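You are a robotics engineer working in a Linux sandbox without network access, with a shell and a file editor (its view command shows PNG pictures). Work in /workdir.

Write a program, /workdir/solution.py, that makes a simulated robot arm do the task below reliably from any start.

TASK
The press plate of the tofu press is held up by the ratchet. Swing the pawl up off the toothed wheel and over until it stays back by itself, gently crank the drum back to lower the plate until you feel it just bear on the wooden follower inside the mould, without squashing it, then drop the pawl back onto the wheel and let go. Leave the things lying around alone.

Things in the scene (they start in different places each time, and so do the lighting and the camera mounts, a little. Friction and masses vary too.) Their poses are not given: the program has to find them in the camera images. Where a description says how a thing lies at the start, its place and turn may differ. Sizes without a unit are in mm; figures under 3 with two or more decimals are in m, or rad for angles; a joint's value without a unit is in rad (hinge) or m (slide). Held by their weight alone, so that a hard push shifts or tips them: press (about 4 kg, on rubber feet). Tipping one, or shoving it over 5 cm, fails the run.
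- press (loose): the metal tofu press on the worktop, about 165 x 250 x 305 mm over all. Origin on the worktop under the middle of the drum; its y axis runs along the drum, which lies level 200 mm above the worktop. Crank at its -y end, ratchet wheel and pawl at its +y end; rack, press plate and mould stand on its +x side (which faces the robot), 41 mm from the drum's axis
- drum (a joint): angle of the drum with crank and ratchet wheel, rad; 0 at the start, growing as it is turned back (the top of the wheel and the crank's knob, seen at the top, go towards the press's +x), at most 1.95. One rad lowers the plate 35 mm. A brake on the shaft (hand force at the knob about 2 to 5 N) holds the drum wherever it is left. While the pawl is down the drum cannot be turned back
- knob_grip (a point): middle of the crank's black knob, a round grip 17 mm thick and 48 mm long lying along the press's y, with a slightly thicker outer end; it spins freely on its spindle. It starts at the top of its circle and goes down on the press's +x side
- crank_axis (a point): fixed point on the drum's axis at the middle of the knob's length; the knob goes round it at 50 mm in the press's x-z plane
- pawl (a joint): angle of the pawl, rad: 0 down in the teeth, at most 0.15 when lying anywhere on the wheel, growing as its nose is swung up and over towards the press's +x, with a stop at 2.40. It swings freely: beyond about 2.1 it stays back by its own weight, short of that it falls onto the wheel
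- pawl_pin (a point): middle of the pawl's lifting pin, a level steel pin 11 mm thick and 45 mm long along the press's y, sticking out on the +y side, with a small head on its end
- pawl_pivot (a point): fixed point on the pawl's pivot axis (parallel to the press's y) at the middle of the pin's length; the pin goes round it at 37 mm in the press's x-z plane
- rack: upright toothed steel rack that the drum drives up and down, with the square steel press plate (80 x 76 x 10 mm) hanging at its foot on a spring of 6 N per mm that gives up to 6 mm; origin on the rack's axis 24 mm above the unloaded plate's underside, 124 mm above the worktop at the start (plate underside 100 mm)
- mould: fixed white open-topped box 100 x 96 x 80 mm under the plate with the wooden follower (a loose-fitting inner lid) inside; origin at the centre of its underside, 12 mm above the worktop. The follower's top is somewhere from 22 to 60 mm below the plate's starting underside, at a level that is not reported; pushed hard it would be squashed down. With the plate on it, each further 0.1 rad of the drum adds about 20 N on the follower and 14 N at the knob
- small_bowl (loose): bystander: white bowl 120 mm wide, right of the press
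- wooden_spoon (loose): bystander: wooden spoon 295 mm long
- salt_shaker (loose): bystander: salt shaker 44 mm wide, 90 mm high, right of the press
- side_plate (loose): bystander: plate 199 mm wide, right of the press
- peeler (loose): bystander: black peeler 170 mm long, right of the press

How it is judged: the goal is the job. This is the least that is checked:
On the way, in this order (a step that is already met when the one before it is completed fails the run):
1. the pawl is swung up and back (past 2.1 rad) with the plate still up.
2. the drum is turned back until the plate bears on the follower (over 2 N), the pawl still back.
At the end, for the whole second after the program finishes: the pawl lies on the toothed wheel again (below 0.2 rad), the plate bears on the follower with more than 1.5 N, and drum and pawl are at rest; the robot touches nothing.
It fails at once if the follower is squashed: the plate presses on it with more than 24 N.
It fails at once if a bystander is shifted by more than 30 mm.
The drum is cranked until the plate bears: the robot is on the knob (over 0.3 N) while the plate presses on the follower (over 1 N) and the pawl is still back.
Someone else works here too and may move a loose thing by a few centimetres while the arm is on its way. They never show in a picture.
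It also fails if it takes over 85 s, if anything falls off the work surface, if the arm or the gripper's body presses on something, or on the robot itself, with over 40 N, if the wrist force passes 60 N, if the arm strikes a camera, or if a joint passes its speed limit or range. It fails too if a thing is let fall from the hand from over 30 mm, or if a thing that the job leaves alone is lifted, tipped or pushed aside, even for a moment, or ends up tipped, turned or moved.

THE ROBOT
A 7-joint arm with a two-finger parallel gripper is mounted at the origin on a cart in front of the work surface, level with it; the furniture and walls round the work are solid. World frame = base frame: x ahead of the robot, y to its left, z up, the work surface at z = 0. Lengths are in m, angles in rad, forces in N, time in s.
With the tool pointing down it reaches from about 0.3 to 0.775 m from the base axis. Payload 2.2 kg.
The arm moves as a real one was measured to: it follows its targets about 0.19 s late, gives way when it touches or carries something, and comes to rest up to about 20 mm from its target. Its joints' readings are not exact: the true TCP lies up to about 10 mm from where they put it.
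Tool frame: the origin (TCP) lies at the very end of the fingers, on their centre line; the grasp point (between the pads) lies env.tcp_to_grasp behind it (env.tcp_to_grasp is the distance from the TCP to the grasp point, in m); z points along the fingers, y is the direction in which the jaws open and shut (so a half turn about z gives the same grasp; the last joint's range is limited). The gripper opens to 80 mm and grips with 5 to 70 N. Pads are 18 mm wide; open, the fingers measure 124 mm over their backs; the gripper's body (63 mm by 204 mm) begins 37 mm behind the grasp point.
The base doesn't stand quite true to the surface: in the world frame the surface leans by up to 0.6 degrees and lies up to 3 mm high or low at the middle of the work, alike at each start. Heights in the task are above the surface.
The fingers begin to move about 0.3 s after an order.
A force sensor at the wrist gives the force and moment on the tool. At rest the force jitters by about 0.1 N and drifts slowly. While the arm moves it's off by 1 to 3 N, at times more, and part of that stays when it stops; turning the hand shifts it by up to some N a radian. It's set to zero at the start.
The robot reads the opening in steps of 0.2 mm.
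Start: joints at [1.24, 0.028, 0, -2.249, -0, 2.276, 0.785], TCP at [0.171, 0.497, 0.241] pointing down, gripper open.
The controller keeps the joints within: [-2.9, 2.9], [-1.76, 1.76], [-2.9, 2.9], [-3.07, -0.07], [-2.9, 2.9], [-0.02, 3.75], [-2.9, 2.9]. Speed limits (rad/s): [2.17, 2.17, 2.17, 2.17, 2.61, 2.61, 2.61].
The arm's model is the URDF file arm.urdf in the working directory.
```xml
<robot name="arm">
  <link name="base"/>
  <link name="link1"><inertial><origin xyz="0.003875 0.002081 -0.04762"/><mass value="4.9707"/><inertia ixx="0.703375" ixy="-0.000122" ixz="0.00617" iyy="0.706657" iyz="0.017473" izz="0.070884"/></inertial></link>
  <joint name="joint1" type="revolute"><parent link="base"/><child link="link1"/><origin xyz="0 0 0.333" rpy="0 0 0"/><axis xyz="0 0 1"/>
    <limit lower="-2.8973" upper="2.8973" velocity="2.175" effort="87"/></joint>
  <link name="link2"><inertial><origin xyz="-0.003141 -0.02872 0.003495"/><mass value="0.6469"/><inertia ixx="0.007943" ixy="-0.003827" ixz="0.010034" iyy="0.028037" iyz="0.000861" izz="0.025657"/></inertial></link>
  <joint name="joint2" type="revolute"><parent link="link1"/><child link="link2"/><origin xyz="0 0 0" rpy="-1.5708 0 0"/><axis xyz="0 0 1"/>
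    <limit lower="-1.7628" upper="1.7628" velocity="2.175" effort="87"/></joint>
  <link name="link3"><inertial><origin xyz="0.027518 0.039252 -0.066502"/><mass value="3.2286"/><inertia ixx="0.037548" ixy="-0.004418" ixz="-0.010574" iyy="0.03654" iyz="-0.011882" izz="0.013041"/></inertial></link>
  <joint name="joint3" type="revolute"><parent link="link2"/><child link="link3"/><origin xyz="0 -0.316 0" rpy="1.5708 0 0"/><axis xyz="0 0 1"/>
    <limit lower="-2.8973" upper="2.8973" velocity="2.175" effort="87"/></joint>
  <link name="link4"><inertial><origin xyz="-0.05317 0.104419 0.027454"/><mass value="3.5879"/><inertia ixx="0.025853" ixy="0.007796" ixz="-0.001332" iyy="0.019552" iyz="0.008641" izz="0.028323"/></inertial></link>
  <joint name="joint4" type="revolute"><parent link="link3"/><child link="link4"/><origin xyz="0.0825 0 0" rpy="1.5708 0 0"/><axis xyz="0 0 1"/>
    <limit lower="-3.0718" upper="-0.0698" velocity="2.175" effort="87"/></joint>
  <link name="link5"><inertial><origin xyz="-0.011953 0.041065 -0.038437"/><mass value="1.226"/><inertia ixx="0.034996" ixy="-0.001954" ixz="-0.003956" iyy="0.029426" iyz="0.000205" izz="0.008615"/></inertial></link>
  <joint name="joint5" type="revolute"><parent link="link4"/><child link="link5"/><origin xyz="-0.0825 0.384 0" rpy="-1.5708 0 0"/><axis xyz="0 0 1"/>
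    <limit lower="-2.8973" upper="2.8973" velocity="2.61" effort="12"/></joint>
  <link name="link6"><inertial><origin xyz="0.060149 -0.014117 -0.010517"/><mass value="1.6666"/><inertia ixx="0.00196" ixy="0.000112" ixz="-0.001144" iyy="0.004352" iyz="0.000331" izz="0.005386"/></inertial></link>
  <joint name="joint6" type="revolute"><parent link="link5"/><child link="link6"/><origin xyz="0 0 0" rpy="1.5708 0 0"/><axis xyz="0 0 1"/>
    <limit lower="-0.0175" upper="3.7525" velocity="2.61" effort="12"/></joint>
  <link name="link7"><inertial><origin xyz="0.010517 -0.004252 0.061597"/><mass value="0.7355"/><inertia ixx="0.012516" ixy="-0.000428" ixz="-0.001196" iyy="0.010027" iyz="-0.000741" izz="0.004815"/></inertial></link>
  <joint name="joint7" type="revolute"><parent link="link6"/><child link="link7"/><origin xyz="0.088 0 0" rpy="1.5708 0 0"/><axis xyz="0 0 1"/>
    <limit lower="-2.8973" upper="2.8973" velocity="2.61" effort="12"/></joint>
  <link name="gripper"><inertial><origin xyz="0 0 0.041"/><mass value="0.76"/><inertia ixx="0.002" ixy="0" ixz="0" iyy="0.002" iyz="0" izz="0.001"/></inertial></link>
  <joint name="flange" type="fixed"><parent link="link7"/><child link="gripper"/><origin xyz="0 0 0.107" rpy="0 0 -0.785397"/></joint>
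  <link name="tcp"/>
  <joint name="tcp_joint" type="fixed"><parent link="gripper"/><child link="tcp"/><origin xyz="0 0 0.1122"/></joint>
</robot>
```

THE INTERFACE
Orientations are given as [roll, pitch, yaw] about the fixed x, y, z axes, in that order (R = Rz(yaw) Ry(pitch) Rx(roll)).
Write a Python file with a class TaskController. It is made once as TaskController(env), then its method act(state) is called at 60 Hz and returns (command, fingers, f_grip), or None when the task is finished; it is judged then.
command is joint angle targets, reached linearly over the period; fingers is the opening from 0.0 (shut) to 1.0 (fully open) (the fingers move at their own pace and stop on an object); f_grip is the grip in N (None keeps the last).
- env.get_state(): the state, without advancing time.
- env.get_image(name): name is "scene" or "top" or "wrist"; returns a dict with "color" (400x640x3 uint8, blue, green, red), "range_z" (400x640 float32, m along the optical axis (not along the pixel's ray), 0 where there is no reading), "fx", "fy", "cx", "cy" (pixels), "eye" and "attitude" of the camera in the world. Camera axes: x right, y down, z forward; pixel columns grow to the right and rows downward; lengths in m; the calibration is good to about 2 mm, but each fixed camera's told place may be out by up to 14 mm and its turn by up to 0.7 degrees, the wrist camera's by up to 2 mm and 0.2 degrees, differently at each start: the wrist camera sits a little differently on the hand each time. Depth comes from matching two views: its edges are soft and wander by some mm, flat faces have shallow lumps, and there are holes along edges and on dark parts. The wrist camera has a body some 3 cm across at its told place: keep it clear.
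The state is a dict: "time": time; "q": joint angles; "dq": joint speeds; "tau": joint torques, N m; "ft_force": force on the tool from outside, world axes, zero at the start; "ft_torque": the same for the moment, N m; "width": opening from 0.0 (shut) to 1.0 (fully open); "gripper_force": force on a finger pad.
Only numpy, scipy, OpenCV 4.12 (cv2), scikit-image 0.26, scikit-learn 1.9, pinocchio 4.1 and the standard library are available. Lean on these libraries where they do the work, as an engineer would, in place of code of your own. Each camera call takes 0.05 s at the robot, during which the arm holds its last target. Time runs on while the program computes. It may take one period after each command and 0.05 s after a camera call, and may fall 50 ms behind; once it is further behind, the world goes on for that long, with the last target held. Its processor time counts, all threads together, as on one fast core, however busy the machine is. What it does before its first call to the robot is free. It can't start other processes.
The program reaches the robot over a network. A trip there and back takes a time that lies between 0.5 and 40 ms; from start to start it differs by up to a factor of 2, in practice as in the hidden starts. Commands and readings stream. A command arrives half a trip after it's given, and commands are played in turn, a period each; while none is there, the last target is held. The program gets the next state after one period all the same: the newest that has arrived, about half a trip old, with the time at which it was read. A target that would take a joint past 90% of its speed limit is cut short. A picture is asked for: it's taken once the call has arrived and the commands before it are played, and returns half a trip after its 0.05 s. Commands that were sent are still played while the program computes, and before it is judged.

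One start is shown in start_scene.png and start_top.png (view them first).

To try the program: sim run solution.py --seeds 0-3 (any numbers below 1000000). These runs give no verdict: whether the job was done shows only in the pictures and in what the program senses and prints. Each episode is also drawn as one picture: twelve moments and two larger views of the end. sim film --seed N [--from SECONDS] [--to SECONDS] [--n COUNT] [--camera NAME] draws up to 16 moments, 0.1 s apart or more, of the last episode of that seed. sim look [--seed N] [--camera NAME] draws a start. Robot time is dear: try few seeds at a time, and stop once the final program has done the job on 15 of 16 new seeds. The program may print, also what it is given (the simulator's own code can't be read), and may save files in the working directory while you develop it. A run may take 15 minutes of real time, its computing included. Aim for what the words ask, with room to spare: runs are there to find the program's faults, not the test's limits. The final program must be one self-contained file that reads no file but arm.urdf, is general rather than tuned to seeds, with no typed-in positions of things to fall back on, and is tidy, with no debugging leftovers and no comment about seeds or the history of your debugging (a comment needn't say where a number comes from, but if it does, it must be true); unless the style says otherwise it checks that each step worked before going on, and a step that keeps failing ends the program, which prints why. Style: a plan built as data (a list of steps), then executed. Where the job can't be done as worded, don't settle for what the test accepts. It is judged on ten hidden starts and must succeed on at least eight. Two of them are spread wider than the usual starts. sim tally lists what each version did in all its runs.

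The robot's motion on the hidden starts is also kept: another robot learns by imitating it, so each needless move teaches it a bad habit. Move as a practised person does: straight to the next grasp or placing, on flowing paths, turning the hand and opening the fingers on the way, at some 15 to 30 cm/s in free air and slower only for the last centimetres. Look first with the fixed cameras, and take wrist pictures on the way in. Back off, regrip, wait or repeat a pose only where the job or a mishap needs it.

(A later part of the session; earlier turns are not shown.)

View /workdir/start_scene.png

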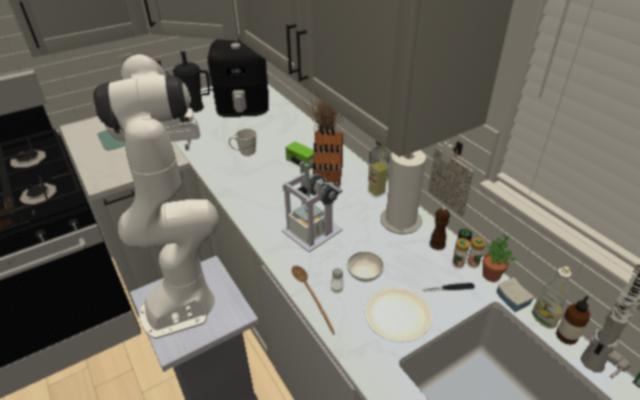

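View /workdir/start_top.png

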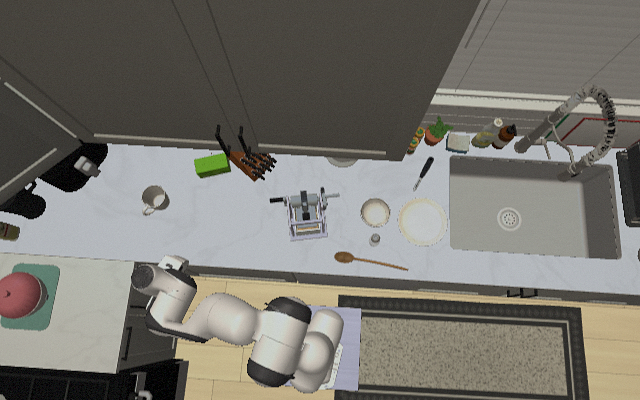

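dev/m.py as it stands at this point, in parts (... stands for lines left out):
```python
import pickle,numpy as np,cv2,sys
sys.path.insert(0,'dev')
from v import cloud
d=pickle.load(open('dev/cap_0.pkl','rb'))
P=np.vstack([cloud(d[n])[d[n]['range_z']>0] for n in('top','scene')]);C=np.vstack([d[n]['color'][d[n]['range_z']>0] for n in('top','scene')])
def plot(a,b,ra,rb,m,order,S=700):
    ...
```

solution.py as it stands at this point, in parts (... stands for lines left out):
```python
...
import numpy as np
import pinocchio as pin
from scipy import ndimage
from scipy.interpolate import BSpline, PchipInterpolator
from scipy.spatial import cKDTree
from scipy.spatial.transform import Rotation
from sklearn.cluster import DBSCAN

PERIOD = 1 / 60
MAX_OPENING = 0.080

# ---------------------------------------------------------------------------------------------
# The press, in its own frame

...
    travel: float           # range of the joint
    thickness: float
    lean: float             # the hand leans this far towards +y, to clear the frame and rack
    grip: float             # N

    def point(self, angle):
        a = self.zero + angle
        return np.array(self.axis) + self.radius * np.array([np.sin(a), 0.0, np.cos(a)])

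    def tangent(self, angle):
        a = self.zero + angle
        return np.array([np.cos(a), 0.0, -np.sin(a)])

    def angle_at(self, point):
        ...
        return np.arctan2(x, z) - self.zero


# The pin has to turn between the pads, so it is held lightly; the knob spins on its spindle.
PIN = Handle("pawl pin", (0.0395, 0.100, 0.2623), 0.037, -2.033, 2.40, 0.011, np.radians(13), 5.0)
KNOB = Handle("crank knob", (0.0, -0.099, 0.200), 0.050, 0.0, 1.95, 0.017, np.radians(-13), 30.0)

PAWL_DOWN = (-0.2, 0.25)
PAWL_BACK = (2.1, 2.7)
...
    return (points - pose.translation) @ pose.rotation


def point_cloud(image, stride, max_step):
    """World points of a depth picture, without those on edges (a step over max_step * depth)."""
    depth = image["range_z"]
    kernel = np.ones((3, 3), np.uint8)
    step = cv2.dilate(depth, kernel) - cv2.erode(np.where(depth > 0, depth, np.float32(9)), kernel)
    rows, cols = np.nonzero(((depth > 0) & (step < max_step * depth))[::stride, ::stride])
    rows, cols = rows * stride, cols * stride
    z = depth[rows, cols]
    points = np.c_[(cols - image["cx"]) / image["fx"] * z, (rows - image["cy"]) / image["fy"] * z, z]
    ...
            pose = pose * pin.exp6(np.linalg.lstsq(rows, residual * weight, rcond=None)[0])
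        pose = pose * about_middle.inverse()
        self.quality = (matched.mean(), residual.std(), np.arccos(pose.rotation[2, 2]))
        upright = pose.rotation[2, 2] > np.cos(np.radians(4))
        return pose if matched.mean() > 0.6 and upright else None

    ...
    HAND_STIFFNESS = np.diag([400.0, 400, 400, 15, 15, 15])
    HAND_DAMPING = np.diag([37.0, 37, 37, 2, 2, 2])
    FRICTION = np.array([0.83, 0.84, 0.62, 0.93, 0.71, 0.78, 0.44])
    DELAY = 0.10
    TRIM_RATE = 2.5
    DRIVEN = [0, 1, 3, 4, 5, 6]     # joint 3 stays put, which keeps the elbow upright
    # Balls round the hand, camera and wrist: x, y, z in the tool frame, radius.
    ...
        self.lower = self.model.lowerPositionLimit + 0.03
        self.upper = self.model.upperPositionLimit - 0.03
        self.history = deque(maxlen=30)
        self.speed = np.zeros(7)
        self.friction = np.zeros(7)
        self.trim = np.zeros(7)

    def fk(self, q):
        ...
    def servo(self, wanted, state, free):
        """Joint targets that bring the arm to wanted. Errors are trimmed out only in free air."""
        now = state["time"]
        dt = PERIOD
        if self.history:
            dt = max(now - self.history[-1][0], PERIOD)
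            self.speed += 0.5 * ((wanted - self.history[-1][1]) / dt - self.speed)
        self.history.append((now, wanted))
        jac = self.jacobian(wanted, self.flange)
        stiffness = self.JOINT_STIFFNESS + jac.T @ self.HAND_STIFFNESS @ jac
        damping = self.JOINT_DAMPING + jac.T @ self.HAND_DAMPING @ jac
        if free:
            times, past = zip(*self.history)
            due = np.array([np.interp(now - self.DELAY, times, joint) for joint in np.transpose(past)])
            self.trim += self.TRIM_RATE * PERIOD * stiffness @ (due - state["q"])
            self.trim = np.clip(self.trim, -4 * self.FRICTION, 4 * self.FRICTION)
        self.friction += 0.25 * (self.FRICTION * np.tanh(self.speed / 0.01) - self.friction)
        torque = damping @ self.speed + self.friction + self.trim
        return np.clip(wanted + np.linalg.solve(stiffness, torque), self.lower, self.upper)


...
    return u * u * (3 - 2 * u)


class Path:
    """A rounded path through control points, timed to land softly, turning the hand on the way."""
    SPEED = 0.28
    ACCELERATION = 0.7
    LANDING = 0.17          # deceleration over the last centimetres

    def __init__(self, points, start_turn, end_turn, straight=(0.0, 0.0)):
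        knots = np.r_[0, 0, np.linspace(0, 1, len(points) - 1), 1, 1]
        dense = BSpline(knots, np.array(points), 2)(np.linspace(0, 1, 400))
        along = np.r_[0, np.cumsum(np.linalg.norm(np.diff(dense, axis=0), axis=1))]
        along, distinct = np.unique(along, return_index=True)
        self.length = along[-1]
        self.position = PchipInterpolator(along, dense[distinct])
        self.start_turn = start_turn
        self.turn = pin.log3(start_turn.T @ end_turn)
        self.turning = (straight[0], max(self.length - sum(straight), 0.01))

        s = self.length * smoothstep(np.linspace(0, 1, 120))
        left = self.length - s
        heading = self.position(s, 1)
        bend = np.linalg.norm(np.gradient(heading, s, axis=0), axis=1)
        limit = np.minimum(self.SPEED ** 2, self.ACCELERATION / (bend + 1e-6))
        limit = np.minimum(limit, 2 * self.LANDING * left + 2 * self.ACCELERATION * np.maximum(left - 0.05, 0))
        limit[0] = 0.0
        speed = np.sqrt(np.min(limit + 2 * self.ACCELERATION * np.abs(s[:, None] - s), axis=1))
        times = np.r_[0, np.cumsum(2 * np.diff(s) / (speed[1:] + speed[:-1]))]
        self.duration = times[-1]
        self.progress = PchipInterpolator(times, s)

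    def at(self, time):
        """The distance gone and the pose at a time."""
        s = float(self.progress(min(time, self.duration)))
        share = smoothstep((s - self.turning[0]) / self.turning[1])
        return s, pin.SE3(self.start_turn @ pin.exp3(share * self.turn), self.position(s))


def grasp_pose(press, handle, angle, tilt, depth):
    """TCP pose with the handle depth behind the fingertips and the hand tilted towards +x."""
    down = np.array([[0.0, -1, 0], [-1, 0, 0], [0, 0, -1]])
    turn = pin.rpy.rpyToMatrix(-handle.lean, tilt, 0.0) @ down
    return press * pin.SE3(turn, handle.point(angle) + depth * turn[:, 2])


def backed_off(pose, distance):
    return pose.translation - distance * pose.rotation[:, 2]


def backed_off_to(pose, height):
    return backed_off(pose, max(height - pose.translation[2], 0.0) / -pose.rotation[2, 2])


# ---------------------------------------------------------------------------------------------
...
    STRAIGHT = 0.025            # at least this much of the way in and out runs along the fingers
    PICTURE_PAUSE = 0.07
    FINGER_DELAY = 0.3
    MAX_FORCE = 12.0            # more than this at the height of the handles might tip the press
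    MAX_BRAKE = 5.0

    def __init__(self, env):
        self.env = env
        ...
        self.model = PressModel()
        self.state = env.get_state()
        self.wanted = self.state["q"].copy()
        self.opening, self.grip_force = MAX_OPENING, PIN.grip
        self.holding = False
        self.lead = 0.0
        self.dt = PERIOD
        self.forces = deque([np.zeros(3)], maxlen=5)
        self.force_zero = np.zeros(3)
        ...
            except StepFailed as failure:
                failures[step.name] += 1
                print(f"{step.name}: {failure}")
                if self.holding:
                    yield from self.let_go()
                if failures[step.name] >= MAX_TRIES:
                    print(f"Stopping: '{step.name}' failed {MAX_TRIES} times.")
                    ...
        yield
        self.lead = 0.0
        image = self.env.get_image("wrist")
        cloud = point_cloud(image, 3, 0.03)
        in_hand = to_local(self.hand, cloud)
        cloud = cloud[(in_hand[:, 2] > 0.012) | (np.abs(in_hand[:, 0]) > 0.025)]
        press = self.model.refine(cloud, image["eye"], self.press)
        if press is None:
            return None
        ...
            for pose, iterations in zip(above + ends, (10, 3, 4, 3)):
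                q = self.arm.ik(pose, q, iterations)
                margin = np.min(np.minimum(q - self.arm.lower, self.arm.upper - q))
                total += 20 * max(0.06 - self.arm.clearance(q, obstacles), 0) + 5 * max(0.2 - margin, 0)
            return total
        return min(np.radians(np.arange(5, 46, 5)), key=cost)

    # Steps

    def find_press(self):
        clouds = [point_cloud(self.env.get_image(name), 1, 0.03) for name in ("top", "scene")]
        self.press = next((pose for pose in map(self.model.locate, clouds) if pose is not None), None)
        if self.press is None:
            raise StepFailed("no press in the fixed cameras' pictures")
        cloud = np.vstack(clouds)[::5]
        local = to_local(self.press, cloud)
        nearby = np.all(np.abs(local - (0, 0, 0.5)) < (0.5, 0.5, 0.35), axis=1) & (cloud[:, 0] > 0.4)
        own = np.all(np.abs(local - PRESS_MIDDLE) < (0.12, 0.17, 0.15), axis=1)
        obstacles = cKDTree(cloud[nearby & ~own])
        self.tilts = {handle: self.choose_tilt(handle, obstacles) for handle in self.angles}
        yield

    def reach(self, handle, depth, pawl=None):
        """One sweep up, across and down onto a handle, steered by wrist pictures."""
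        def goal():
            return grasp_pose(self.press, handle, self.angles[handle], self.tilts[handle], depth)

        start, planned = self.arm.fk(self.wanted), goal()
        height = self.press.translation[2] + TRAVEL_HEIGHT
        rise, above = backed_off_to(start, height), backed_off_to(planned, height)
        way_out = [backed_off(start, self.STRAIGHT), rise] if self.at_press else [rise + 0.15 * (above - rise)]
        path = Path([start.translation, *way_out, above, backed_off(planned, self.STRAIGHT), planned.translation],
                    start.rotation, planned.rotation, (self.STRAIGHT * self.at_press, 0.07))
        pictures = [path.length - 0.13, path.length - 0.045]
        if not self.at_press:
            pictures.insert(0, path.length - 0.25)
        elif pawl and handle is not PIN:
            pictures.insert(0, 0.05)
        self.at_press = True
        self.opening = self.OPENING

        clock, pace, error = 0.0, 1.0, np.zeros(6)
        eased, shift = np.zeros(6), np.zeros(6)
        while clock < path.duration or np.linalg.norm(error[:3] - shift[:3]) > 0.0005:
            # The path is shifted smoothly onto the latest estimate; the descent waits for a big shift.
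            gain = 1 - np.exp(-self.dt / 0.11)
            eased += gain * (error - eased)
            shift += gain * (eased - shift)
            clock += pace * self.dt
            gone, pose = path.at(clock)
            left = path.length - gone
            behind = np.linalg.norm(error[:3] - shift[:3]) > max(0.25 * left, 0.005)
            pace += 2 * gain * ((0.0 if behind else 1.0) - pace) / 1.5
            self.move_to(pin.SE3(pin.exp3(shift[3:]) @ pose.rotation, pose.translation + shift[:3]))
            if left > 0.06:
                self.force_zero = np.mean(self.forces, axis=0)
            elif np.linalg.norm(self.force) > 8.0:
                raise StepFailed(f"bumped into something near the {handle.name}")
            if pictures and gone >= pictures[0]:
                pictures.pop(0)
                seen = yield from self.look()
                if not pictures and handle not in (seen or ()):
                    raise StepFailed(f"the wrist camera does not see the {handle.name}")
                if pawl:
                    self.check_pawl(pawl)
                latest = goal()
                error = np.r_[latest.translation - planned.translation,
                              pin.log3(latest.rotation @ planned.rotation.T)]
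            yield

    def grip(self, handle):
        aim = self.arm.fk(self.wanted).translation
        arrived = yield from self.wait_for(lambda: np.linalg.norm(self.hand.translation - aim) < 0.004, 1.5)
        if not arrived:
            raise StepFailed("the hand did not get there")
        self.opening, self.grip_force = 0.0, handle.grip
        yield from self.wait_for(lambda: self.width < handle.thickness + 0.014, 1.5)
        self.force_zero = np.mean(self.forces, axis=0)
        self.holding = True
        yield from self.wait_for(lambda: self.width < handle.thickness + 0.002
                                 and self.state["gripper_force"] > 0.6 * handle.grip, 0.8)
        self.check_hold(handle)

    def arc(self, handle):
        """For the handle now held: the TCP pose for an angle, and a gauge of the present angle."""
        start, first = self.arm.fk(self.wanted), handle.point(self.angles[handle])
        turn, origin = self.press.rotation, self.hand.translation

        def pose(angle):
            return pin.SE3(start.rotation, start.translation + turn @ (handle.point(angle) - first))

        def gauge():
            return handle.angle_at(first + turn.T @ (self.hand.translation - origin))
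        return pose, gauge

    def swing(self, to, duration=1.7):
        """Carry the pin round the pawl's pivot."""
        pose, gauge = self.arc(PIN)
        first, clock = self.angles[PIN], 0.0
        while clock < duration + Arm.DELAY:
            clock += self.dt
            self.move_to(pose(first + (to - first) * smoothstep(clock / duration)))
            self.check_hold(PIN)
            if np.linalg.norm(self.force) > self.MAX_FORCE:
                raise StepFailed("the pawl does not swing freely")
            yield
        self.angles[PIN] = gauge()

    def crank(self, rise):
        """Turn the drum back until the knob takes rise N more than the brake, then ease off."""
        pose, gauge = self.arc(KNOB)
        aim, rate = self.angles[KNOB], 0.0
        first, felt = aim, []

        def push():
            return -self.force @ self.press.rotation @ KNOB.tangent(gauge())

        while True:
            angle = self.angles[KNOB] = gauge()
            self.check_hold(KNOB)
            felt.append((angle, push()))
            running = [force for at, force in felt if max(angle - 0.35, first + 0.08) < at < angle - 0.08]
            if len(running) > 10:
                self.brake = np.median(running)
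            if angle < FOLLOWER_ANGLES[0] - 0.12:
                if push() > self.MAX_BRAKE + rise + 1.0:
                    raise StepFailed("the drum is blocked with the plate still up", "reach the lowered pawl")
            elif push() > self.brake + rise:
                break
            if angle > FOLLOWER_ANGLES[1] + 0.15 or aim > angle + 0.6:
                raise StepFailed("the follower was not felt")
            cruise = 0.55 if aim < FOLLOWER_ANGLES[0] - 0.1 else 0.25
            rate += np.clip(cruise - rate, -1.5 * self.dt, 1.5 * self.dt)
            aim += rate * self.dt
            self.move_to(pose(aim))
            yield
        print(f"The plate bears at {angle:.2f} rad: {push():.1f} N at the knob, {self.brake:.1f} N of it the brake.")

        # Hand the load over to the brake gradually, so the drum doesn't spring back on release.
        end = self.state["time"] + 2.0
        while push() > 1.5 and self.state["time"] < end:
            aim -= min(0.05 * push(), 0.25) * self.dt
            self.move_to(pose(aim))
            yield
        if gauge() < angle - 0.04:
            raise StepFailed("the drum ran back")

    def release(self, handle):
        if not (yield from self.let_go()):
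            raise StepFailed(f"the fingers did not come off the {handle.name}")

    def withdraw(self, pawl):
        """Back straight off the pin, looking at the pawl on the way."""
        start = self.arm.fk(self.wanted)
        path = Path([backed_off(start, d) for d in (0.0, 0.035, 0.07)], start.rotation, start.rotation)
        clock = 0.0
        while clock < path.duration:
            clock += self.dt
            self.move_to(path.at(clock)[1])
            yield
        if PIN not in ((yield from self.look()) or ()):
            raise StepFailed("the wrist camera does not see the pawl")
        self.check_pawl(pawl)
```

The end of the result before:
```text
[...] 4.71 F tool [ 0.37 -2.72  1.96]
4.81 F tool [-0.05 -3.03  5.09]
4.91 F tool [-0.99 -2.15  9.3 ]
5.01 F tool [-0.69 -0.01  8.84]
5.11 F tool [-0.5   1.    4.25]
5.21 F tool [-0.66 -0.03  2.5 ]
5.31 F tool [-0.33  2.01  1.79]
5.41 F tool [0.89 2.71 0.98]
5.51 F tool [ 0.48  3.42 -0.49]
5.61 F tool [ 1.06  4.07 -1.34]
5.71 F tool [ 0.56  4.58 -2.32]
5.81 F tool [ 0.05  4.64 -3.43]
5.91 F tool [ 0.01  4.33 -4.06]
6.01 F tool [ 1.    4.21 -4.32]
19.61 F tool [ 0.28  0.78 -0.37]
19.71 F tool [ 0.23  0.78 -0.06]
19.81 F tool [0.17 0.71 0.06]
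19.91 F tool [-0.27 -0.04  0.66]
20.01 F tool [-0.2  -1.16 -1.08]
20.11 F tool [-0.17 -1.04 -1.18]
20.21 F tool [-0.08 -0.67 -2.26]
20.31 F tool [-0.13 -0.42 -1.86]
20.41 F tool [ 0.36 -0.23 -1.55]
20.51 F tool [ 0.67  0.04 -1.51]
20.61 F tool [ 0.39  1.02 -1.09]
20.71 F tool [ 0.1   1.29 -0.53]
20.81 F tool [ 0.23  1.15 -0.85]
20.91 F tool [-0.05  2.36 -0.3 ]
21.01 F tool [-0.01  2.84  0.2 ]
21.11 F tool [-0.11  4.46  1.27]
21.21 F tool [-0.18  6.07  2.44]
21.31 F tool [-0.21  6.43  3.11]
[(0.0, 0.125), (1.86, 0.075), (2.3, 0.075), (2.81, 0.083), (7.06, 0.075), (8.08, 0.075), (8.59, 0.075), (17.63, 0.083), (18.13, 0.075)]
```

```bash
cd /workdir; python - <<'E'
s=open('solution.py').read()
def rep(a,b):
    global s
    assert s.count(a)==1,a
    s=s.replace(a,b)
def between(a,b,new):
    global s
    i=s.index(a);j=s.index(b,i);s=s[:i]+new+s[j:]
rep('''# The pin has to turn between the pads, so it is held lightly; the knob spins on its spindle.
PIN = Handle("pawl pin", (0.0395, 0.100, 0.2623), 0.037, -2.033, 2.40, 0.011, np.radians(13), 5.0)
KNOB = Handle("crank knob", (0.0, -0.099, 0.200), 0.050, 0.0, 1.95, 0.017, np.radians(-13), 30.0)
''','''PIN = Handle("pawl pin", (0.0395, 0.101, 0.2623), 0.037, -2.033, 2.40, 0.011, np.radians(10))
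KNOB = Handle("crank knob", (0.0, -0.100, 0.200), 0.050, 0.0, 1.95, 0.017, np.radians(-10))
''')
rep("    grip: float             # N\n","")
between('PLAN = [','MAX_TRIES','''# The pin has to turn between the pads, so it is held lightly. It rolls towards the fingertips as
# it is lifted and away from them as it is lowered, hence the two depths. The knob spins freely.
PLAN = [
    Step("find the press", "find_press"),

    Step("reach the lowered pawl", "reach", dict(handle=PIN, depth=0.0145, grip=8.0)),
    Step("grip the lowered pawl", "grip", dict(handle=PIN), "reach the lowered pawl"),
    Step("swing the pawl back", "swing", dict(to=2.45), "reach the lowered pawl"),
    Step("let go of the raised pawl", "release", dict(handle=PIN)),

    Step("reach the knob", "reach",
         dict(handle=KNOB, depth=0.010, grip=30.0, pawl=(PAWL_BACK, "reach the lowered pawl"))),
    Step("grip the knob", "grip", dict(handle=KNOB), "reach the knob"),
    Step("crank until the plate bears", "crank", dict(rate=0.4, rise=4.5), "reach the knob"),
    Step("let go of the knob", "release", dict(handle=KNOB)),

    Step("reach the raised pawl", "reach",
         dict(handle=PIN, depth=0.009, grip=5.0, pawl=(PAWL_BACK, "reach the lowered pawl"))),
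    Step("grip the raised pawl", "grip", dict(handle=PIN), "reach the raised pawl"),
    Step("lower the pawl", "swing", dict(to=0.2), "reach the raised pawl"),
    Step("let go of the lowered pawl", "release", dict(handle=PIN)),

    Step("withdraw", "withdraw", dict(pawl=(PAWL_DOWN, "reach the raised pawl"))),
]
''')
between('def point_cloud','    rows, cols = rows * stride','''def point_cloud(image, stride):
    """World points of a depth picture, without its soft edges and without the robot's fingers."""
    depth = image["range_z"]
    kernel = np.ones((3, 3), np.uint8)
    step = cv2.dilate(depth, kernel) - cv2.erode(np.where(depth > 0, depth, np.float32(9)), kernel)
    rows, cols = np.nonzero(((depth > FINGER_RANGE) & (step < 0.03 * depth))[::stride, ::stride])
''')
rep("MAX_OPENING = 0.080\n","MAX_OPENING = 0.080\nFINGER_RANGE = 0.122        # the fingertips are nearer than this to the wrist camera\n")
rep("np.radians(4))","np.radians(5))")
rep("    DELAY = 0.10\n","    ROTOR_INERTIA = np.diag([0.15, 0.15, 0.15, 0.15, 0.04, 0.04, 0.04])\n    DELAY = 0.10\n")
rep("        self.speed = np.zeros(7)\n","        self.speed = np.zeros(7)\n        self.acceleration = np.zeros(7)\n")
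between('        dt = PERIOD\n        if self.history','        self.history.append','''        if self.history:
            dt = max(now - self.history[-1][0], PERIOD)
            change = (1 - 0.3 ** (dt / PERIOD)) * ((wanted - self.history[-1][1]) / dt - self.speed)
            self.speed += change
            self.acceleration += 0.4 * (change / dt - self.acceleration)
''')
rep("            self.trim += self.TRIM_RATE * PERIOD * stiffness @ (due - state[\"q\"])\n",
"            rate = self.TRIM_RATE / (1 + np.sum(self.speed ** 2) / 0.5)\n            self.trim += rate * PERIOD * stiffness @ (due - state[\"q\"])\n")
rep("        torque = damping @ self.speed + self.friction + self.trim\n","        inertia = pin.crba(self.model, self.data, wanted) + self.ROTOR_INERTIA\n        torque = inertia @ self.acceleration + damping @ self.speed + self.friction + self.trim\n")
between('class Path:','def grasp_pose','''class Path:
    """A rounded path through control points, timed to land softly, turning the hand on the way."""
    SPEED = 0.27
    JOINT_SPEED = 1.4
    ACCELERATION = 0.7
    LANDING = 0.2           # deceleration over the last centimetres

    def __init__(self, arm, q, points, end_turn, straight=(0.0, 0.0)):
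        """Starts at the joints q. The hand does not turn over the straight first and last lengths."""
        start = arm.fk(q)
        knots = np.r_[0, 0, np.linspace(0, 1, len(points)), 1, 1]
        dense = BSpline(knots, np.array([start.translation, *points]), 2)(np.linspace(0, 1, 400))
        along = np.r_[0, np.cumsum(np.linalg.norm(np.diff(dense, axis=0), axis=1))]
        along, distinct = np.unique(along, return_index=True)
        self.length = along[-1]
        self.position = CubicSpline(along, dense[distinct])
        self.start_turn = start.rotation
        self.turn = pin.log3(start.rotation.T @ end_turn)
        self.turning = (straight[0], max(self.length - sum(straight), 0.01))

        s = self.length * smoothstep(np.linspace(0, 1, 60))
        left = self.length - s
        joints = [q]
        for distance in s[1:]:
            joints.append(arm.ik(self.pose(distance), joints[-1], 1))
        gearing = np.abs(np.gradient(joints, s, axis=0)).max(axis=1)
        bend = np.linalg.norm(np.gradient(self.position(s, 1), s, axis=0), axis=1)
        limit = np.minimum.reduce([
            np.minimum(self.SPEED, self.JOINT_SPEED / (gearing + 1e-6)) ** 2,
            self.ACCELERATION / (bend + 1e-6),
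            2 * self.LANDING * left + 2 * self.ACCELERATION * np.maximum(left - 0.05, 0)])
        limit[0] = 0.0
        speed = np.sqrt(np.min(limit + 2 * self.ACCELERATION * np.abs(s[:, None] - s), axis=1))
        times = np.r_[0, np.cumsum(2 * np.diff(s) / (speed[1:] + speed[:-1]))]

        blend = 14              # periods over which changes of speed are rounded off
        ticks = PERIOD * np.arange(int(times[-1] / PERIOD) + blend + 2)
        gone = CubicHermiteSpline(times, s, speed)(np.clip(ticks - PERIOD * blend / 2, 0, times[-1]))
        self.progress = CubicSpline(ticks, ndimage.uniform_filter1d(gone, blend + 1, mode="nearest"))
        self.duration = ticks[-1]

    def gone(self, time):
        return float(self.progress(min(time, self.duration)))

    def pose(self, distance):
        share = smoothstep((distance - self.turning[0]) / self.turning[1])
        return pin.SE3(self.start_turn @ pin.exp3(share * self.turn), self.position(distance))


''')
rep("BSpline, PchipInterpolator","BSpline, CubicHermiteSpline, CubicSpline")
rep("MAX_OPENING, PIN.grip","MAX_OPENING, None")
between('        cloud = point_cloud(image, 3, 0.03)','        press = self.model.refine','        cloud = point_cloud(image, 3)\n')
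rep("20 * max(0.06 -","20 * max(0.05 -")
between('    def find_press','    def release','''    def find_press(self):
        for camera in ("top", "scene"):
            cloud = point_cloud(self.env.get_image(camera), 1)
            self.press = self.model.locate(cloud)
            if self.press is not None:
                break
            yield
        else:
            raise StepFailed("no press in the fixed cameras' pictures")
        local = to_local(self.press, cloud)
        nearby = np.all(np.abs(local - (0, 0, 0.5)) < (0.5, 0.5, 0.35), axis=1) & (cloud[:, 0] > 0.4)
        own = np.all(np.abs(local - PRESS_MIDDLE) < (0.12, 0.17, 0.15), axis=1)
        obstacles = cKDTree(cloud[nearby & ~own][::2])
        self.tilts = {handle: self.choose_tilt(handle, obstacles) for handle in self.angles}
        yield

    def reach(self, handle, depth, grip, pawl=None):
        """One sweep up, across and down onto a handle, steered by wrist pictures."""
        def goal():
            return grasp_pose(self.press, handle, self.angles[handle], self.tilts[handle], depth)

        start, planned = self.arm.fk(self.wanted), goal()
        height = self.press.translation[2] + TRAVEL_HEIGHT
        rise, above = backed_off_to(start, height), backed_off_to(planned, height)
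        way_out = [backed_off(start, self.STRAIGHT), rise] if self.at_press else [rise + 0.15 * (above - rise)]
        path = Path(self.arm, self.wanted,
                    [*way_out, above, backed_off(planned, self.STRAIGHT), planned.translation],
                    planned.rotation, (self.STRAIGHT * self.at_press, 0.07))
        pictures = [path.length - 0.12, path.length - 0.04]
        if not self.at_press:
            pictures.insert(0, path.length - 0.25)
        elif handle is KNOB:
            pictures.insert(0, 0.075)       # a look back at the pawl
        self.at_press = True
        self.opening = self.OPENING

        clock, pace = 0.0, 1.0
        shift = np.zeros((4, 6))            # the goal's latest displacement, then three stages of smoothing
        while True:
            gain = 1 - np.exp(-self.dt / 0.11)
            for stage in (1, 2, 3):
                shift[stage] += gain * (shift[stage - 1] - shift[stage])
            clock += pace * self.dt
            gone = path.gone(clock)
            pose, left = path.pose(gone), path.length - gone
            self.move_to(pin.SE3(pin.exp3(shift[3, 3:]) @ pose.rotation, pose.translation + shift[3, :3]))
            # If the press has been moved, the descent waits for the hand to line up again.
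            pending = np.linalg.norm(shift[0, :3] - shift[3, :3])
            pace += gain * ((pending < max(0.2 * left, 0.008)) - pace)
            if clock > path.duration - self.FINGER_DELAY and pending < 0.002:
                self.opening, self.grip_force = 0.0, grip
                if clock > path.duration:
                    return
            if left > 0.06:
                self.force_zero = np.mean(self.forces, axis=0)
            elif np.linalg.norm(self.force) > 8.0:
                raise StepFailed(f"bumped into something near the {handle.name}")
            if pictures and gone >= pictures[0]:
                pictures.pop(0)
                seen = yield from self.look()
                if not pictures and handle not in (seen or ()):
                    raise StepFailed(f"the wrist camera does not see the {handle.name}")
                if pawl:
                    self.check_pawl(pawl)
                latest = goal()
                shift[0] = np.r_[latest.translation - planned.translation,
                                 pin.log3(latest.rotation @ planned.rotation.T)]
            yield

    def grip(self, handle):
        yield from self.wait_for(lambda: self.width < handle.thickness + 0.012, 1.5)
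        self.force_zero = np.mean(self.forces, axis=0)
        self.holding = True
        yield from self.wait_for(lambda: self.width < handle.thickness + 0.002
                                 and self.state["gripper_force"] > 0.6 * self.grip_force, 0.8)
        self.check_hold(handle)
        if np.linalg.norm(self.hand.translation - self.arm.fk(self.wanted).translation) > 0.007:
            raise StepFailed(f"the hand is not squarely on the {handle.name}")

    def swing(self, to, duration=1.8):
        """Carry the pin round the pawl's pivot, allowing for its rolling along the pads."""
        arc = Arc(self.press, PIN, self.angles[PIN], self.arm.fk(self.wanted), self.hand)
        first, clock = self.angles[PIN], 0.0
        while clock < duration:
            clock += self.dt
            aim = first + (to - first) * smoothstep(clock / duration)
            angle = self.angles[PIN] = arc.angle(self.hand)
            rolled = PIN.thickness / 2 * np.logaddexp(0, 5 * (abs(angle - first) - self.ROLL_ONSET)) / 5
            arc.slide = -np.sign(to - first) * rolled
            self.move_to(arc.pull(angle, aim))
            self.check_hold(PIN)
            if np.linalg.norm(self.force) > self.MAX_FORCE:
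                raise StepFailed("the pawl does not swing freely")
            if clock > duration - self.FINGER_DELAY / 2 and abs(angle - to) < 0.3:
                self.opening = self.OPENING
            yield
        if not (yield from self.wait_for(lambda: abs(arc.angle(self.hand) - to) < 0.3, 0.3)):
            raise StepFailed("the pawl did not come all the way")
        self.angles[PIN] = min(arc.angle(self.hand), PIN.travel)

    def crank(self, rate, rise):
        """Turn the drum back until it stalls with rise N more on the knob than the brake takes."""
        arc = Arc(self.press, KNOB, self.angles[KNOB], self.arm.fk(self.wanted), self.hand)
        first = aim = self.angles[KNOB]
        speed, usual_lag, felt = 0.0, 0.0, []

        def turn(speed):
            """Advance the aim, giving way along the crank arm; returns the angle and the push."""
            nonlocal aim
            self.check_hold(KNOB)
            angle = self.angles[KNOB] = arc.angle(self.hand)
            force = self.force @ self.press.rotation
            arc.widen += self.GIVE * self.dt * force @ KNOB.outward(angle)
            aim += speed * self.dt
            self.move_to(arc.pull(angle, aim))
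            return angle, -force @ KNOB.tangent(angle)

        while True:
            speed = min(speed + 2.0 * self.dt, rate)
            angle, push = turn(speed)
            felt.append((angle, push, aim - angle))
            running = [row for row in felt if max(angle - 0.35, first + 0.08) < row[0] < angle - 0.08]
            if len(running) > 10:
                _, self.brake, usual_lag = np.median(running, axis=0)
            if angle < FOLLOWER_ANGLES[0] - 0.12:
                if push > self.MAX_BRAKE + rise:
                    raise StepFailed("the drum is blocked with the plate still up", "reach the lowered pawl")
            elif push > self.brake + rise and aim - angle > usual_lag + 0.06:
                break
            if angle > FOLLOWER_ANGLES[1] + 0.15 or aim - angle > 0.65:
                raise StepFailed("the follower was not felt")
            yield
        print(f"The plate bears at {angle:.2f} rad: {push:.1f} N on the knob, the brake taking {self.brake:.1f} N.")

        # Hand the load over to the brake gradually, so the drum doesn't spring back on release.
        bearing = angle
        while push > 2.5 and aim > angle - 0.1:
            yield
            angle, push = turn(-min(0.1 * push, 0.6))
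        if angle < bearing - 0.04:
            raise StepFailed("the drum ran back")

''')
between('    def withdraw','        if PIN not in','''    def withdraw(self, pawl):
        """Back straight off the pin and see that the pawl lies on the wheel."""
        start = self.arm.fk(self.wanted)
        height = self.press.translation[2] + PIN.axis[2] + 0.04
        end = backed_off_to(start, max(height, start.translation[2] + 0.005))
        path = Path(self.arm, self.wanted, [(start.translation + end) / 2, end], start.rotation)
        clock = 0.0
        while clock < path.duration:
            clock += self.dt
            self.move_to(path.pose(path.gone(clock)))
            yield
''')
rep('''    def tangent(self, angle):''','''    def outward(self, angle):
        a = self.zero + angle
        return np.array([np.sin(a), 0.0, np.cos(a)])

    def tangent(self, angle):''')
rep('''        a = self.zero + angle
        return np.array(self.axis) + self.radius * np.array([np.sin(a), 0.0, np.cos(a)])
''','''        return self.axis + self.radius * self.outward(angle)
''')
rep('''def grasp_pose''','''class Arc:
    """The circle that a held handle goes round, tied to where the hand took hold of it."""

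    def __init__(self, press, handle, angle, wanted, hand):
        self.handle = handle
        self.turn = press.rotation
        self.first = handle.point(angle)
        self.wanted, self.hand = wanted, hand
        self.slide = 0.0        # how much deeper in the fingers the handle now lies
        self.widen = 0.0        # correction of the radius

    def angle(self, hand):
        moved = hand.translation - self.hand.translation - self.slide * self.wanted.rotation[:, 2]
        return self.handle.angle_at(self.first + moved @ self.turn)

    def pull(self, angle, aim):
        """TCP pose that draws the handle from angle towards aim along its tangent, not the chord."""
        base = np.clip(aim, angle - 0.15, angle + 0.15)
        point = (self.handle.point(base) + self.widen * self.handle.outward(base)
                 + (aim - base) * self.handle.radius * self.handle.tangent(base))
        moved = self.turn @ (point - self.first) + self.slide * self.wanted.rotation[:, 2]
        return pin.SE3(self.wanted.rotation, self.wanted.translation + moved)


def grasp_pose''')
rep("    MAX_FORCE = 12.0            # more than this at the height of the handles might tip the press\n    MAX_BRAKE = 5.0\n",
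"    MAX_FORCE = 18.0            # on the pin; pulling the pawl out of the teeth takes about half of this\n    MAX_BRAKE = 5.0\n    ROLL_ONSET = 0.9            # the pin rolls along the pads once it has been swung this far\n    GIVE = 0.003                # m/s per N along the crank arm\n")
rep("                if self.holding:\n                    yield from self.let_go()","                if self.opening < self.OPENING or self.holding:\n                    yield from self.let_go()")
open('solution.py','w').write(s)
E
cat > dev/mock.py <<'E'
"""Offline: identified arm model + fake wrist estimates; runs the three reaches in free air."""
import sys,pickle,io,contextlib;sys.path.insert(0,'.')
import solution as S
from solution import *
np.set_printoptions(precision=1,suppress=True,linewidth=170,floatmode='fixed')
cap=pickle.load(open('dev/cap_0.pkl','rb'));MODEL=PressModel();S.PressModel=lambda:MODEL
cloud0=point_cloud(cap['top'],1);P0=MODEL.locate(cloud0)
cloud0=cloud0[~np.all(np.abs(to_local(P0,cloud0)-(.03,0,.2))<(.12,.16,.19),axis=1)]
obs=cKDTree(cloud0[(cloud0[:,0]>.4)&(cloud0[:,2]>.1)])
extra=sample_surfaces([(-8,58,64,76,235,316),(-9,60,-73,-66,190,260)],[]) [0]
ptree=cKDTree(np.vstack([MODEL.points,extra]))
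hand=np.vstack([sample_surfaces([(-31.5,31.5,-102,102,-112,-46),(54,84,-15,15,-107,-77)],[],8)[0]])
fing=sample_surfaces([(-10,10,21,36,-18,0),(-10,10,-36,-21,-18,0),(-11,11,21,45,-46,-18),(-11,11,-45,-21,-46,-18)],[],4)[0]
def run(x,y,yaw,err=(.012,-.015,.004),verbose=0,delay=.092):
    true=pin.SE3(pin.rpy.rpyToMatrix(0,0,np.pi+np.radians(yaw)),np.array([x,y,0.]))
    A=Arm();M,D=A.model,A.model.createData();q=cap['state']['q'].copy();dq=np.zeros(7);t=0.;cmds=[(-1,q.copy()),(0,q.copy())];gap=[0]
    st=lambda:dict(time=t,q=q.copy(),dq=dq.copy(),ft_force=np.zeros(3),width=.5,gripper_force=0)
    class Env:
        get_state=staticmethod(st)
        def get_image(s,n): gap[0]=.06;return dict(eye=0)
    S.point_cloud=lambda im,s:cloud0+err
    MODEL.locate=lambda c:pin.SE3(true.rotation,true.translation+err);MODEL.refine=lambda c,e,g:true
    MODEL.handle_angle=lambda cl,p,h:c.angles[h]
    c=TaskController(Env());mark=[]
    def hop(h,a,d):
        for _ in range(20):yield
        mark.append((t,true.rotation.T@(A.fk(q).translation-A.fk(c.wanted).translation)*1e3))
        a0=c.angles[h];c.holding=True
        for i in range(90):c.move_to(grasp_pose(true,h,a0+(a-a0)*smoothstep(i/80),c.tilts[h],d));yield
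        c.angles[h]=a;c.holding=False
    def g():
        yield from c.find_press();yield from c.reach(PIN,.0145,5);yield from hop(PIN,2.4,.0145)
        yield from c.reach(KNOB,.01,5);yield from hop(KNOB,1.75,.01);yield from c.reach(PIN,.009,5);yield from hop(PIN,.2,.009)
    c.steps=g();log=[];sag=np.array([0,1.0,0,-.4,0,0,0]);h=1/960
    while t<30:
        r=c.act(st())
        if r is None:break
        if gap[0]:cmds.append((t+gap[0],cmds[-1][1]))
        end=t+gap[0]+PERIOD;gap[0]=0;cmds.append((end,cmds[-1][1]+np.clip(r[0]-cmds[-1][1],-.0326,.0326)));cmds=cmds[-20:]
        log.append((t,q.copy(),dq.copy(),c.wanted.copy(),r[0],c.holding))
        J=A.jacobian(q,A.flange);K=A.JOINT_STIFFNESS+J.T@A.HAND_STIFFNESS@J;Dm=A.JOINT_DAMPING+J.T@A.HAND_DAMPING@J;Mm=pin.crba(M,D,q)+A.ROTOR_INERTIA
        T=[a for a,_ in cmds];Q=np.array([b for _,b in cmds]);Mi=np.linalg.inv(Mm);dg=np.diag(Mi);fr=np.zeros(7) if len(log)==1 else fr
        nle=pin.nonLinearEffects(M,D,q,dq)-pin.computeGeneralizedGravity(M,M.createData(),q)
        while t<end-h/2:
            tt=t-delay+.008;i=min(max(np.searchsorted(T,tt),1),len(T)-1);u=np.clip((tt-T[i-1])/(T[i]-T[i-1]),0,1);qd=Q[i-1]+u*(Q[i]-Q[i-1])
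            v=dq+h*Mi@(K@(qd-q)-Dm@dq+sag-nle)
            for _ in range(3):fr=np.clip(fr-.5*(v+h*Mi@fr)/(h*dg),-A.FRICTION,A.FRICTION)
            dq=v+h*Mi@fr;q=q+h*dq;t+=h
        t=end
    T=np.array([l[0] for l in log]);W=np.array([A.fk(l[3]).translation for l in log]);H=[A.fk(l[1]) for l in log]
    E=np.array([a.translation for a in H])-np.array([np.interp(T-.1,T,w) for w in W.T]).T
    if verbose:
        for i in range(0,len(T),6):print(round(T[i],2),true.actInv(H[i].translation)*1e3,E[i]@true.rotation*1e3,round(1e3*np.linalg.norm(A.jacobian(log[i][1],A.tcp)[:3]@log[i][2])))
    cl=min(A.clearance(l[1],obs) for l in log[::4]);Qs=np.array([l[1] for l in log])
    loc=lambda p,a:to_local(true,p@a.rotation.T+a.translation)
    ch=min(ptree.query(loc(hand,a),distance_upper_bound=.05)[0].min() for a in H[::5]);cf=min(ptree.query(loc(fing,a),distance_upper_bound=.05)[0].min() for a in H[::3])
    print((x,y,yaw),'tilt',np.degrees(list(c.tilts.values())),f'T{t:.1f} maxerr {np.linalg.norm(E,axis=1).max()*1e3:.1f} end',np.array([np.linalg.norm(m[1]) for m in mark]),f'dq {np.abs([l[2] for l in log]).max():.2f} obs {cl*1e3:.0f} hand {ch*1e3:.0f} fing {cf*1e3:.0f} margin {min((Qs-A.lower).min(),(A.upper-Qs).min()):.2f} q5 {abs(Qs[:,4]).max():.2f} q6 {Qs[:,5].max():.2f}')
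if __name__=='__main__':
    if len(sys.argv)>1: run(*map(float,sys.argv[1:4]),verbose=1)
    else:
        for p in [(.51,.155,8),(.51,.21,22),(.43,.21,25),(.45,.23,-5),(.52,.09,3),(.45,.35,28),(.55,.2,40),(.55,.05,-25),(.39,.05,-20),(.39,.1,35),(.40,.38,60),(.52,.38,10),(.55,.3,55),(.42,-.02,0)]:run(*p)
E
export OMP_NUM_THREADS=1; python dev/mock.py .51 .155 8 | head -90; python dev/mock.py
```

```text
0.0 [ 288.8 -385.1  238.2] [0.0 0.0 0.0] 0
0.16 [ 288.8 -385.1  237.9] [ 0.1 -0.1 -0.5] 3
0.26 [ 288.7 -385.1  238.0] [ 0.4 -1.1 -2.0] 12
0.36 [ 287.3 -382.9  241.2] [ 0.7 -2.5 -4.3] 78
0.46 [ 283.5 -375.9  250.8] [ 0.4 -3.1 -5.3] 170
0.56 [ 277.0 -363.2  266.8] [-0.4 -2.8 -4.2] 253
0.66 [ 268.2 -345.3  286.1] [-1.4 -1.8 -1.6] 293
0.76 [ 258.6 -324.1  304.3] [-2.0 -0.4  0.9] 292
0.86 [ 249.1 -301.8  318.8] [-1.8  0.7  1.9] 274
0.96 [ 239.4 -279.3  329.9] [-1.3  1.0  1.5] 265
1.06 [ 229.5 -256.4  338.5] [-0.8  0.9  0.7] 265
1.16 [ 219.4 -232.5  345.4] [-0.1  1.2 -0.1] 270
1.26 [ 208.5 -208.8  351.3] [-0.1  1.0 -0.2] 267
1.36 [ 197.2 -185.0  355.9] [-0.4  0.6 -0.3] 269
1.46 [ 186.0 -160.7  359.2] [-0.5  0.5 -0.5] 271
1.56 [ 174.7 -135.9  361.5] [-0.7  0.8 -0.6] 271
1.66 [ 163.8 -111.5  362.8] [-0.5  0.6 -0.7] 266
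1.76 [152.8 -87.2 363.2] [-0.2  0.4 -0.8] 268
1.86 [141.8 -62.7 363.0] [-0.1  0.3 -0.9] 269
1.96 [130.5 -38.3 362.4] [ 0.1  0.3 -1.0] 269
2.06 [119.7 -13.8 362.0] [ 0.8  0.3 -0.4] 267
2.22 [101.0  25.6 358.9] [-1.5  6.3 -0.9] 279
2.32 [ 93.6  42.4 353.9] [ 1.7  2.0 -2.7] 155
2.42 [ 83.2  56.7 350.8] [ 1.9 -3.6 -1.2] 208
2.52 [ 71.3  76.0 345.8] [ 1.3 -3.7  0.0] 249
2.68 [ 50.9 105.8 332.3] [-1.6  1.8 -0.3] 222
2.78 [ 41.1 115.9 319.6] [-1.7  3.3 -2.0] 143
2.88 [ 33.4 115.7 307.2] [-0.6  2.3  1.1] 168
2.98 [ 26.1 109.2 291.6] [-0.4 -0.7  2.1] 193
3.14 [ 16.0 103.0 266.5] [-0.8 -2.6 -1.9] 144
3.24 [ 12.4 102.2 254.8] [ 0.1 -1.3 -3.9] 86
3.34 [  9.5 102.4 249.3] [ 1.2  0.6 -0.7] 57
3.44 [  6.3 101.2 244.6] [1.1 0.6 1.4] 60
3.54 [  3.6  99.5 239.7] [ 0.8 -0.0  1.6] 54
3.64 [  1.7  98.2 235.7] [ 0.4 -0.7  0.8] 38
3.74 [  0.7  97.6 233.1] [ 0.1 -1.0 -0.2] 18
3.84 [  0.6  97.6 232.1] [ 0.2 -0.9 -0.8] 4
3.94 [  0.6  97.6 232.0] [ 0.2 -0.9 -0.8] 0
4.04 [  0.6  97.7 232.0] [ 0.2 -0.8 -0.8] 1
4.14 [  0.6  97.9 232.0] [ 0.2 -0.6 -0.8] 2
4.24 [  0.6  98.2 232.0] [ 0.2 -0.3 -0.8] 2
4.34 [  0.3  98.4 232.4] [ 0.5 -0.1 -1.7] 20
4.44 [ -1.5  98.4 235.7] [ 0.2 -0.1 -2.1] 54
4.54 [ -3.6  98.3 242.2] [-0.5 -0.2 -1.5] 79
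4.64 [ -4.6  98.6 250.8] [-1.1  0.1 -0.7] 92
4.74 [ -3.5  98.7 260.4] [-1.6  0.3  0.2] 103
4.84 [ -0.3  98.8 270.1] [-2.4  0.3  1.2] 103
4.94 [  6.3  98.8 278.0] [-2.1  0.3  1.4] 105
5.04 [ 15.2  98.7 283.5] [-1.3  0.3  1.3] 103
5.14 [ 24.6  98.7 286.6] [-0.5  0.2  1.2] 94
5.24 [ 33.3  98.6 287.3] [0.1 0.1 1.0] 79
5.34 [ 40.3  98.3 286.3] [ 0.5 -0.2  0.5] 63
5.44 [ 45.2  98.1 284.8] [ 0.8 -0.4  0.1] 37
5.54 [ 47.2  98.3 283.9] [ 0.6 -0.2 -0.1] 10
5.64 [ 47.3  98.4 283.7] [ 0.6 -0.1 -0.2] 0
5.74 [ 47.3  98.4 283.7] [ 0.6 -0.1 -0.2] 0
5.84 [ 47.3  98.4 283.9] [ 0.2 -0.3 -0.8] 10
5.94 [ 47.9  98.9 286.8] [-1.1 -0.5 -1.8] 56
6.04 [ 51.3 100.8 295.6] [-2.0 -0.4 -2.4] 137
6.14 [ 58.1 104.2 311.2] [-1.9  0.2 -1.1] 199
6.24 [ 66.4 108.0 328.7] [-0.5  1.0  1.5] 184
6.34 [ 73.6 109.8 342.5] [1.3 2.5 2.9] 130
6.5 [ 75.2  92.1 354.9] [2.0 1.4 4.2] 195
6.6 [ 73.5  75.9 356.1] [2.5 3.5 0.7] 173
6.7 [ 69.2  54.0 357.6] [ 2.1  4.1 -0.5] 262
6.8 [ 63.2  27.3 359.5] [ 0.9  1.4 -0.0] 278
6.9 [ 56.8   0.6 360.5] [ 0.0 -0.1  0.5] 271
7.0 [ 50.1 -25.5 360.4] [-0.6 -0.2  0.9] 270
7.1 [ 43.0 -51.3 358.7] [-1.2  0.0  1.3] 267
7.2 [ 35.5 -76.0 354.2] [-1.7 -0.2  1.6] 253
7.36 [  23.9 -106.4  339.5] [-3.5 -4.9 -0.4] 192
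7.46 [  19.6 -110.8  328.4] [-1.8 -0.1  1.4] 126
7.56 [  14.5 -110.2  315.1] [-1.8  0.9  4.4] 165
7.66 [  10.4 -106.6  297.8] [-1.5  1.5  3.5] 191
7.82 [   6.1 -101.9  271.4] [-0.6  2.7 -3.5] 140
7.92 [   5.3 -101.5  261.9] [ 1.4  1.2 -2.5] 58
8.02 [   3.6 -101.1  256.5] [ 2.0 -0.0  0.6] 60
8.12 [  1.6 -99.7 250.8] [1.7 0.1 1.5] 61
8.22 [ -0.3 -98.2 245.7] [1.1 0.8 1.0] 52
8.32 [ -1.4 -97.1 241.7] [ 0.7  1.4 -0.2] 33
8.42 [ -1.7 -96.8 239.6] [ 0.7  1.5 -1.2] 13
8.52 [ -1.6 -97.1 239.1] [ 1.0  1.1 -1.4] 6
8.62 [ -1.4 -97.7 239.1] [ 1.2  0.6 -1.4] 5
8.72 [ -1.2 -98.1 239.1] [ 1.3  0.2 -1.4] 3
8.82 [ -1.2 -98.3 239.1] [ 1.4 -0.0 -1.4] 1
8.92 [ -1.2 -98.4 239.2] [ 1.2 -0.1 -1.3] 1
9.02 [ -0.9 -98.8 239.6] [-0.8 -0.5 -0.8] 15
9.12 [  2.1 -99.0 240.1] [-2.4 -0.7  0.1] 48
9.22 [  8.3 -98.7 239.4] [-2.6 -0.4  0.8] 74
9.32 [ 16.3 -98.8 237.2] [-2.2 -0.5  1.3] 90
(0.51, 0.155, 8) tilt [25.0 15.0] T15.0 maxerr 7.2 end [1.0 1.9 0.7] dq 1.72 obs 46 hand 0 fing 13 margin 0.37 q5 0.64 q6 2.84
(0.51, 0.21, 22) tilt [35.0 15.0] T15.4 maxerr 6.7 end [1.6 2.0 0.7] dq 1.73 obs 32 hand 0 fing 13 margin 0.32 q5 1.15 q6 2.87
(0.43, 0.21, 25) tilt [15.0 15.0] T14.7 maxerr 6.8 end [1.0 1.4 1.1] dq 1.63 obs 64 hand 0 fing 13 margin 0.36 q5 0.57 q6 2.70
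(0.45, 0.23, -5) tilt [15.0 15.0] T14.5 maxerr 7.3 end [0.8 1.9 0.2] dq 1.23 obs 70 hand 0 fing 12 margin 0.26 q5 0.48 q6 2.76
(0.52, 0.09, 3) tilt [25.0 25.0] T15.4 maxerr 6.9 end [1.2 1.4 0.8] dq 1.72 obs 50 hand 0 fing 13 margin 0.31 q5 0.93 q6 2.82
(0.45, 0.35, 28) tilt [20.0 15.0] T14.4 maxerr 7.5 end [0.9 2.0 1.4] dq 1.59 obs 54 hand 0 fing 12 margin 0.54 q5 0.51 q6 2.73
(0.55, 0.2, 40) tilt [45.0 15.0] T16.1 maxerr 8.6 end [1.9 2.1 0.8] dq 1.53 obs 5 hand 0 fing 13 margin 0.35 q5 1.32 q6 2.83
(0.55, 0.05, -25) tilt [15.0 45.0] T15.7 maxerr 6.7 end [1.6 1.3 0.4] dq 1.76 obs 30 hand 0 fing 11 margin 0.41 q5 1.32 q6 2.74
(0.39, 0.05, -20) tilt [ 5.0 15.0] T14.9 maxerr 6.8 end [1.0 1.4 0.9] dq 1.65 obs 103 hand 0 fing 12 margin 0.12 q5 0.53 q6 2.49
(0.39, 0.1, 35) tilt [15.0  5.0] T15.0 maxerr 6.2 end [1.2 0.9 1.6] dq 1.55 obs 88 hand 0 fing 13 margin 0.07 q5 0.46 q6 2.59
(0.4, 0.38, 60) tilt [25.0 15.0] T14.8 maxerr 7.0 end [1.5 1.3 1.4] dq 1.52 obs 52 hand 0 fing 12 margin 0.40 q5 0.68 q6 2.83
(0.52, 0.38, 10) tilt [30.0 15.0] T14.4 maxerr 9.2 end [1.3 2.2 0.7] dq 1.28 obs 46 hand 0 fing 11 margin 0.50 q5 0.43 q6 3.06
(0.55, 0.3, 55) tilt [45.0 15.0] T15.9 maxerr 8.4 end [1.9 1.4 0.7] dq 1.53 obs -21 hand 0 fing 13 margin 0.40 q5 1.20 q6 2.85
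(0.42, -0.02, 0) tilt [15.0 15.0] T15.3 maxerr 6.3 end [1.2 1.0 1.2] dq 1.69 obs 112 hand 0 fing 12 margin 0.16 q5 0.58 q6 2.72
```

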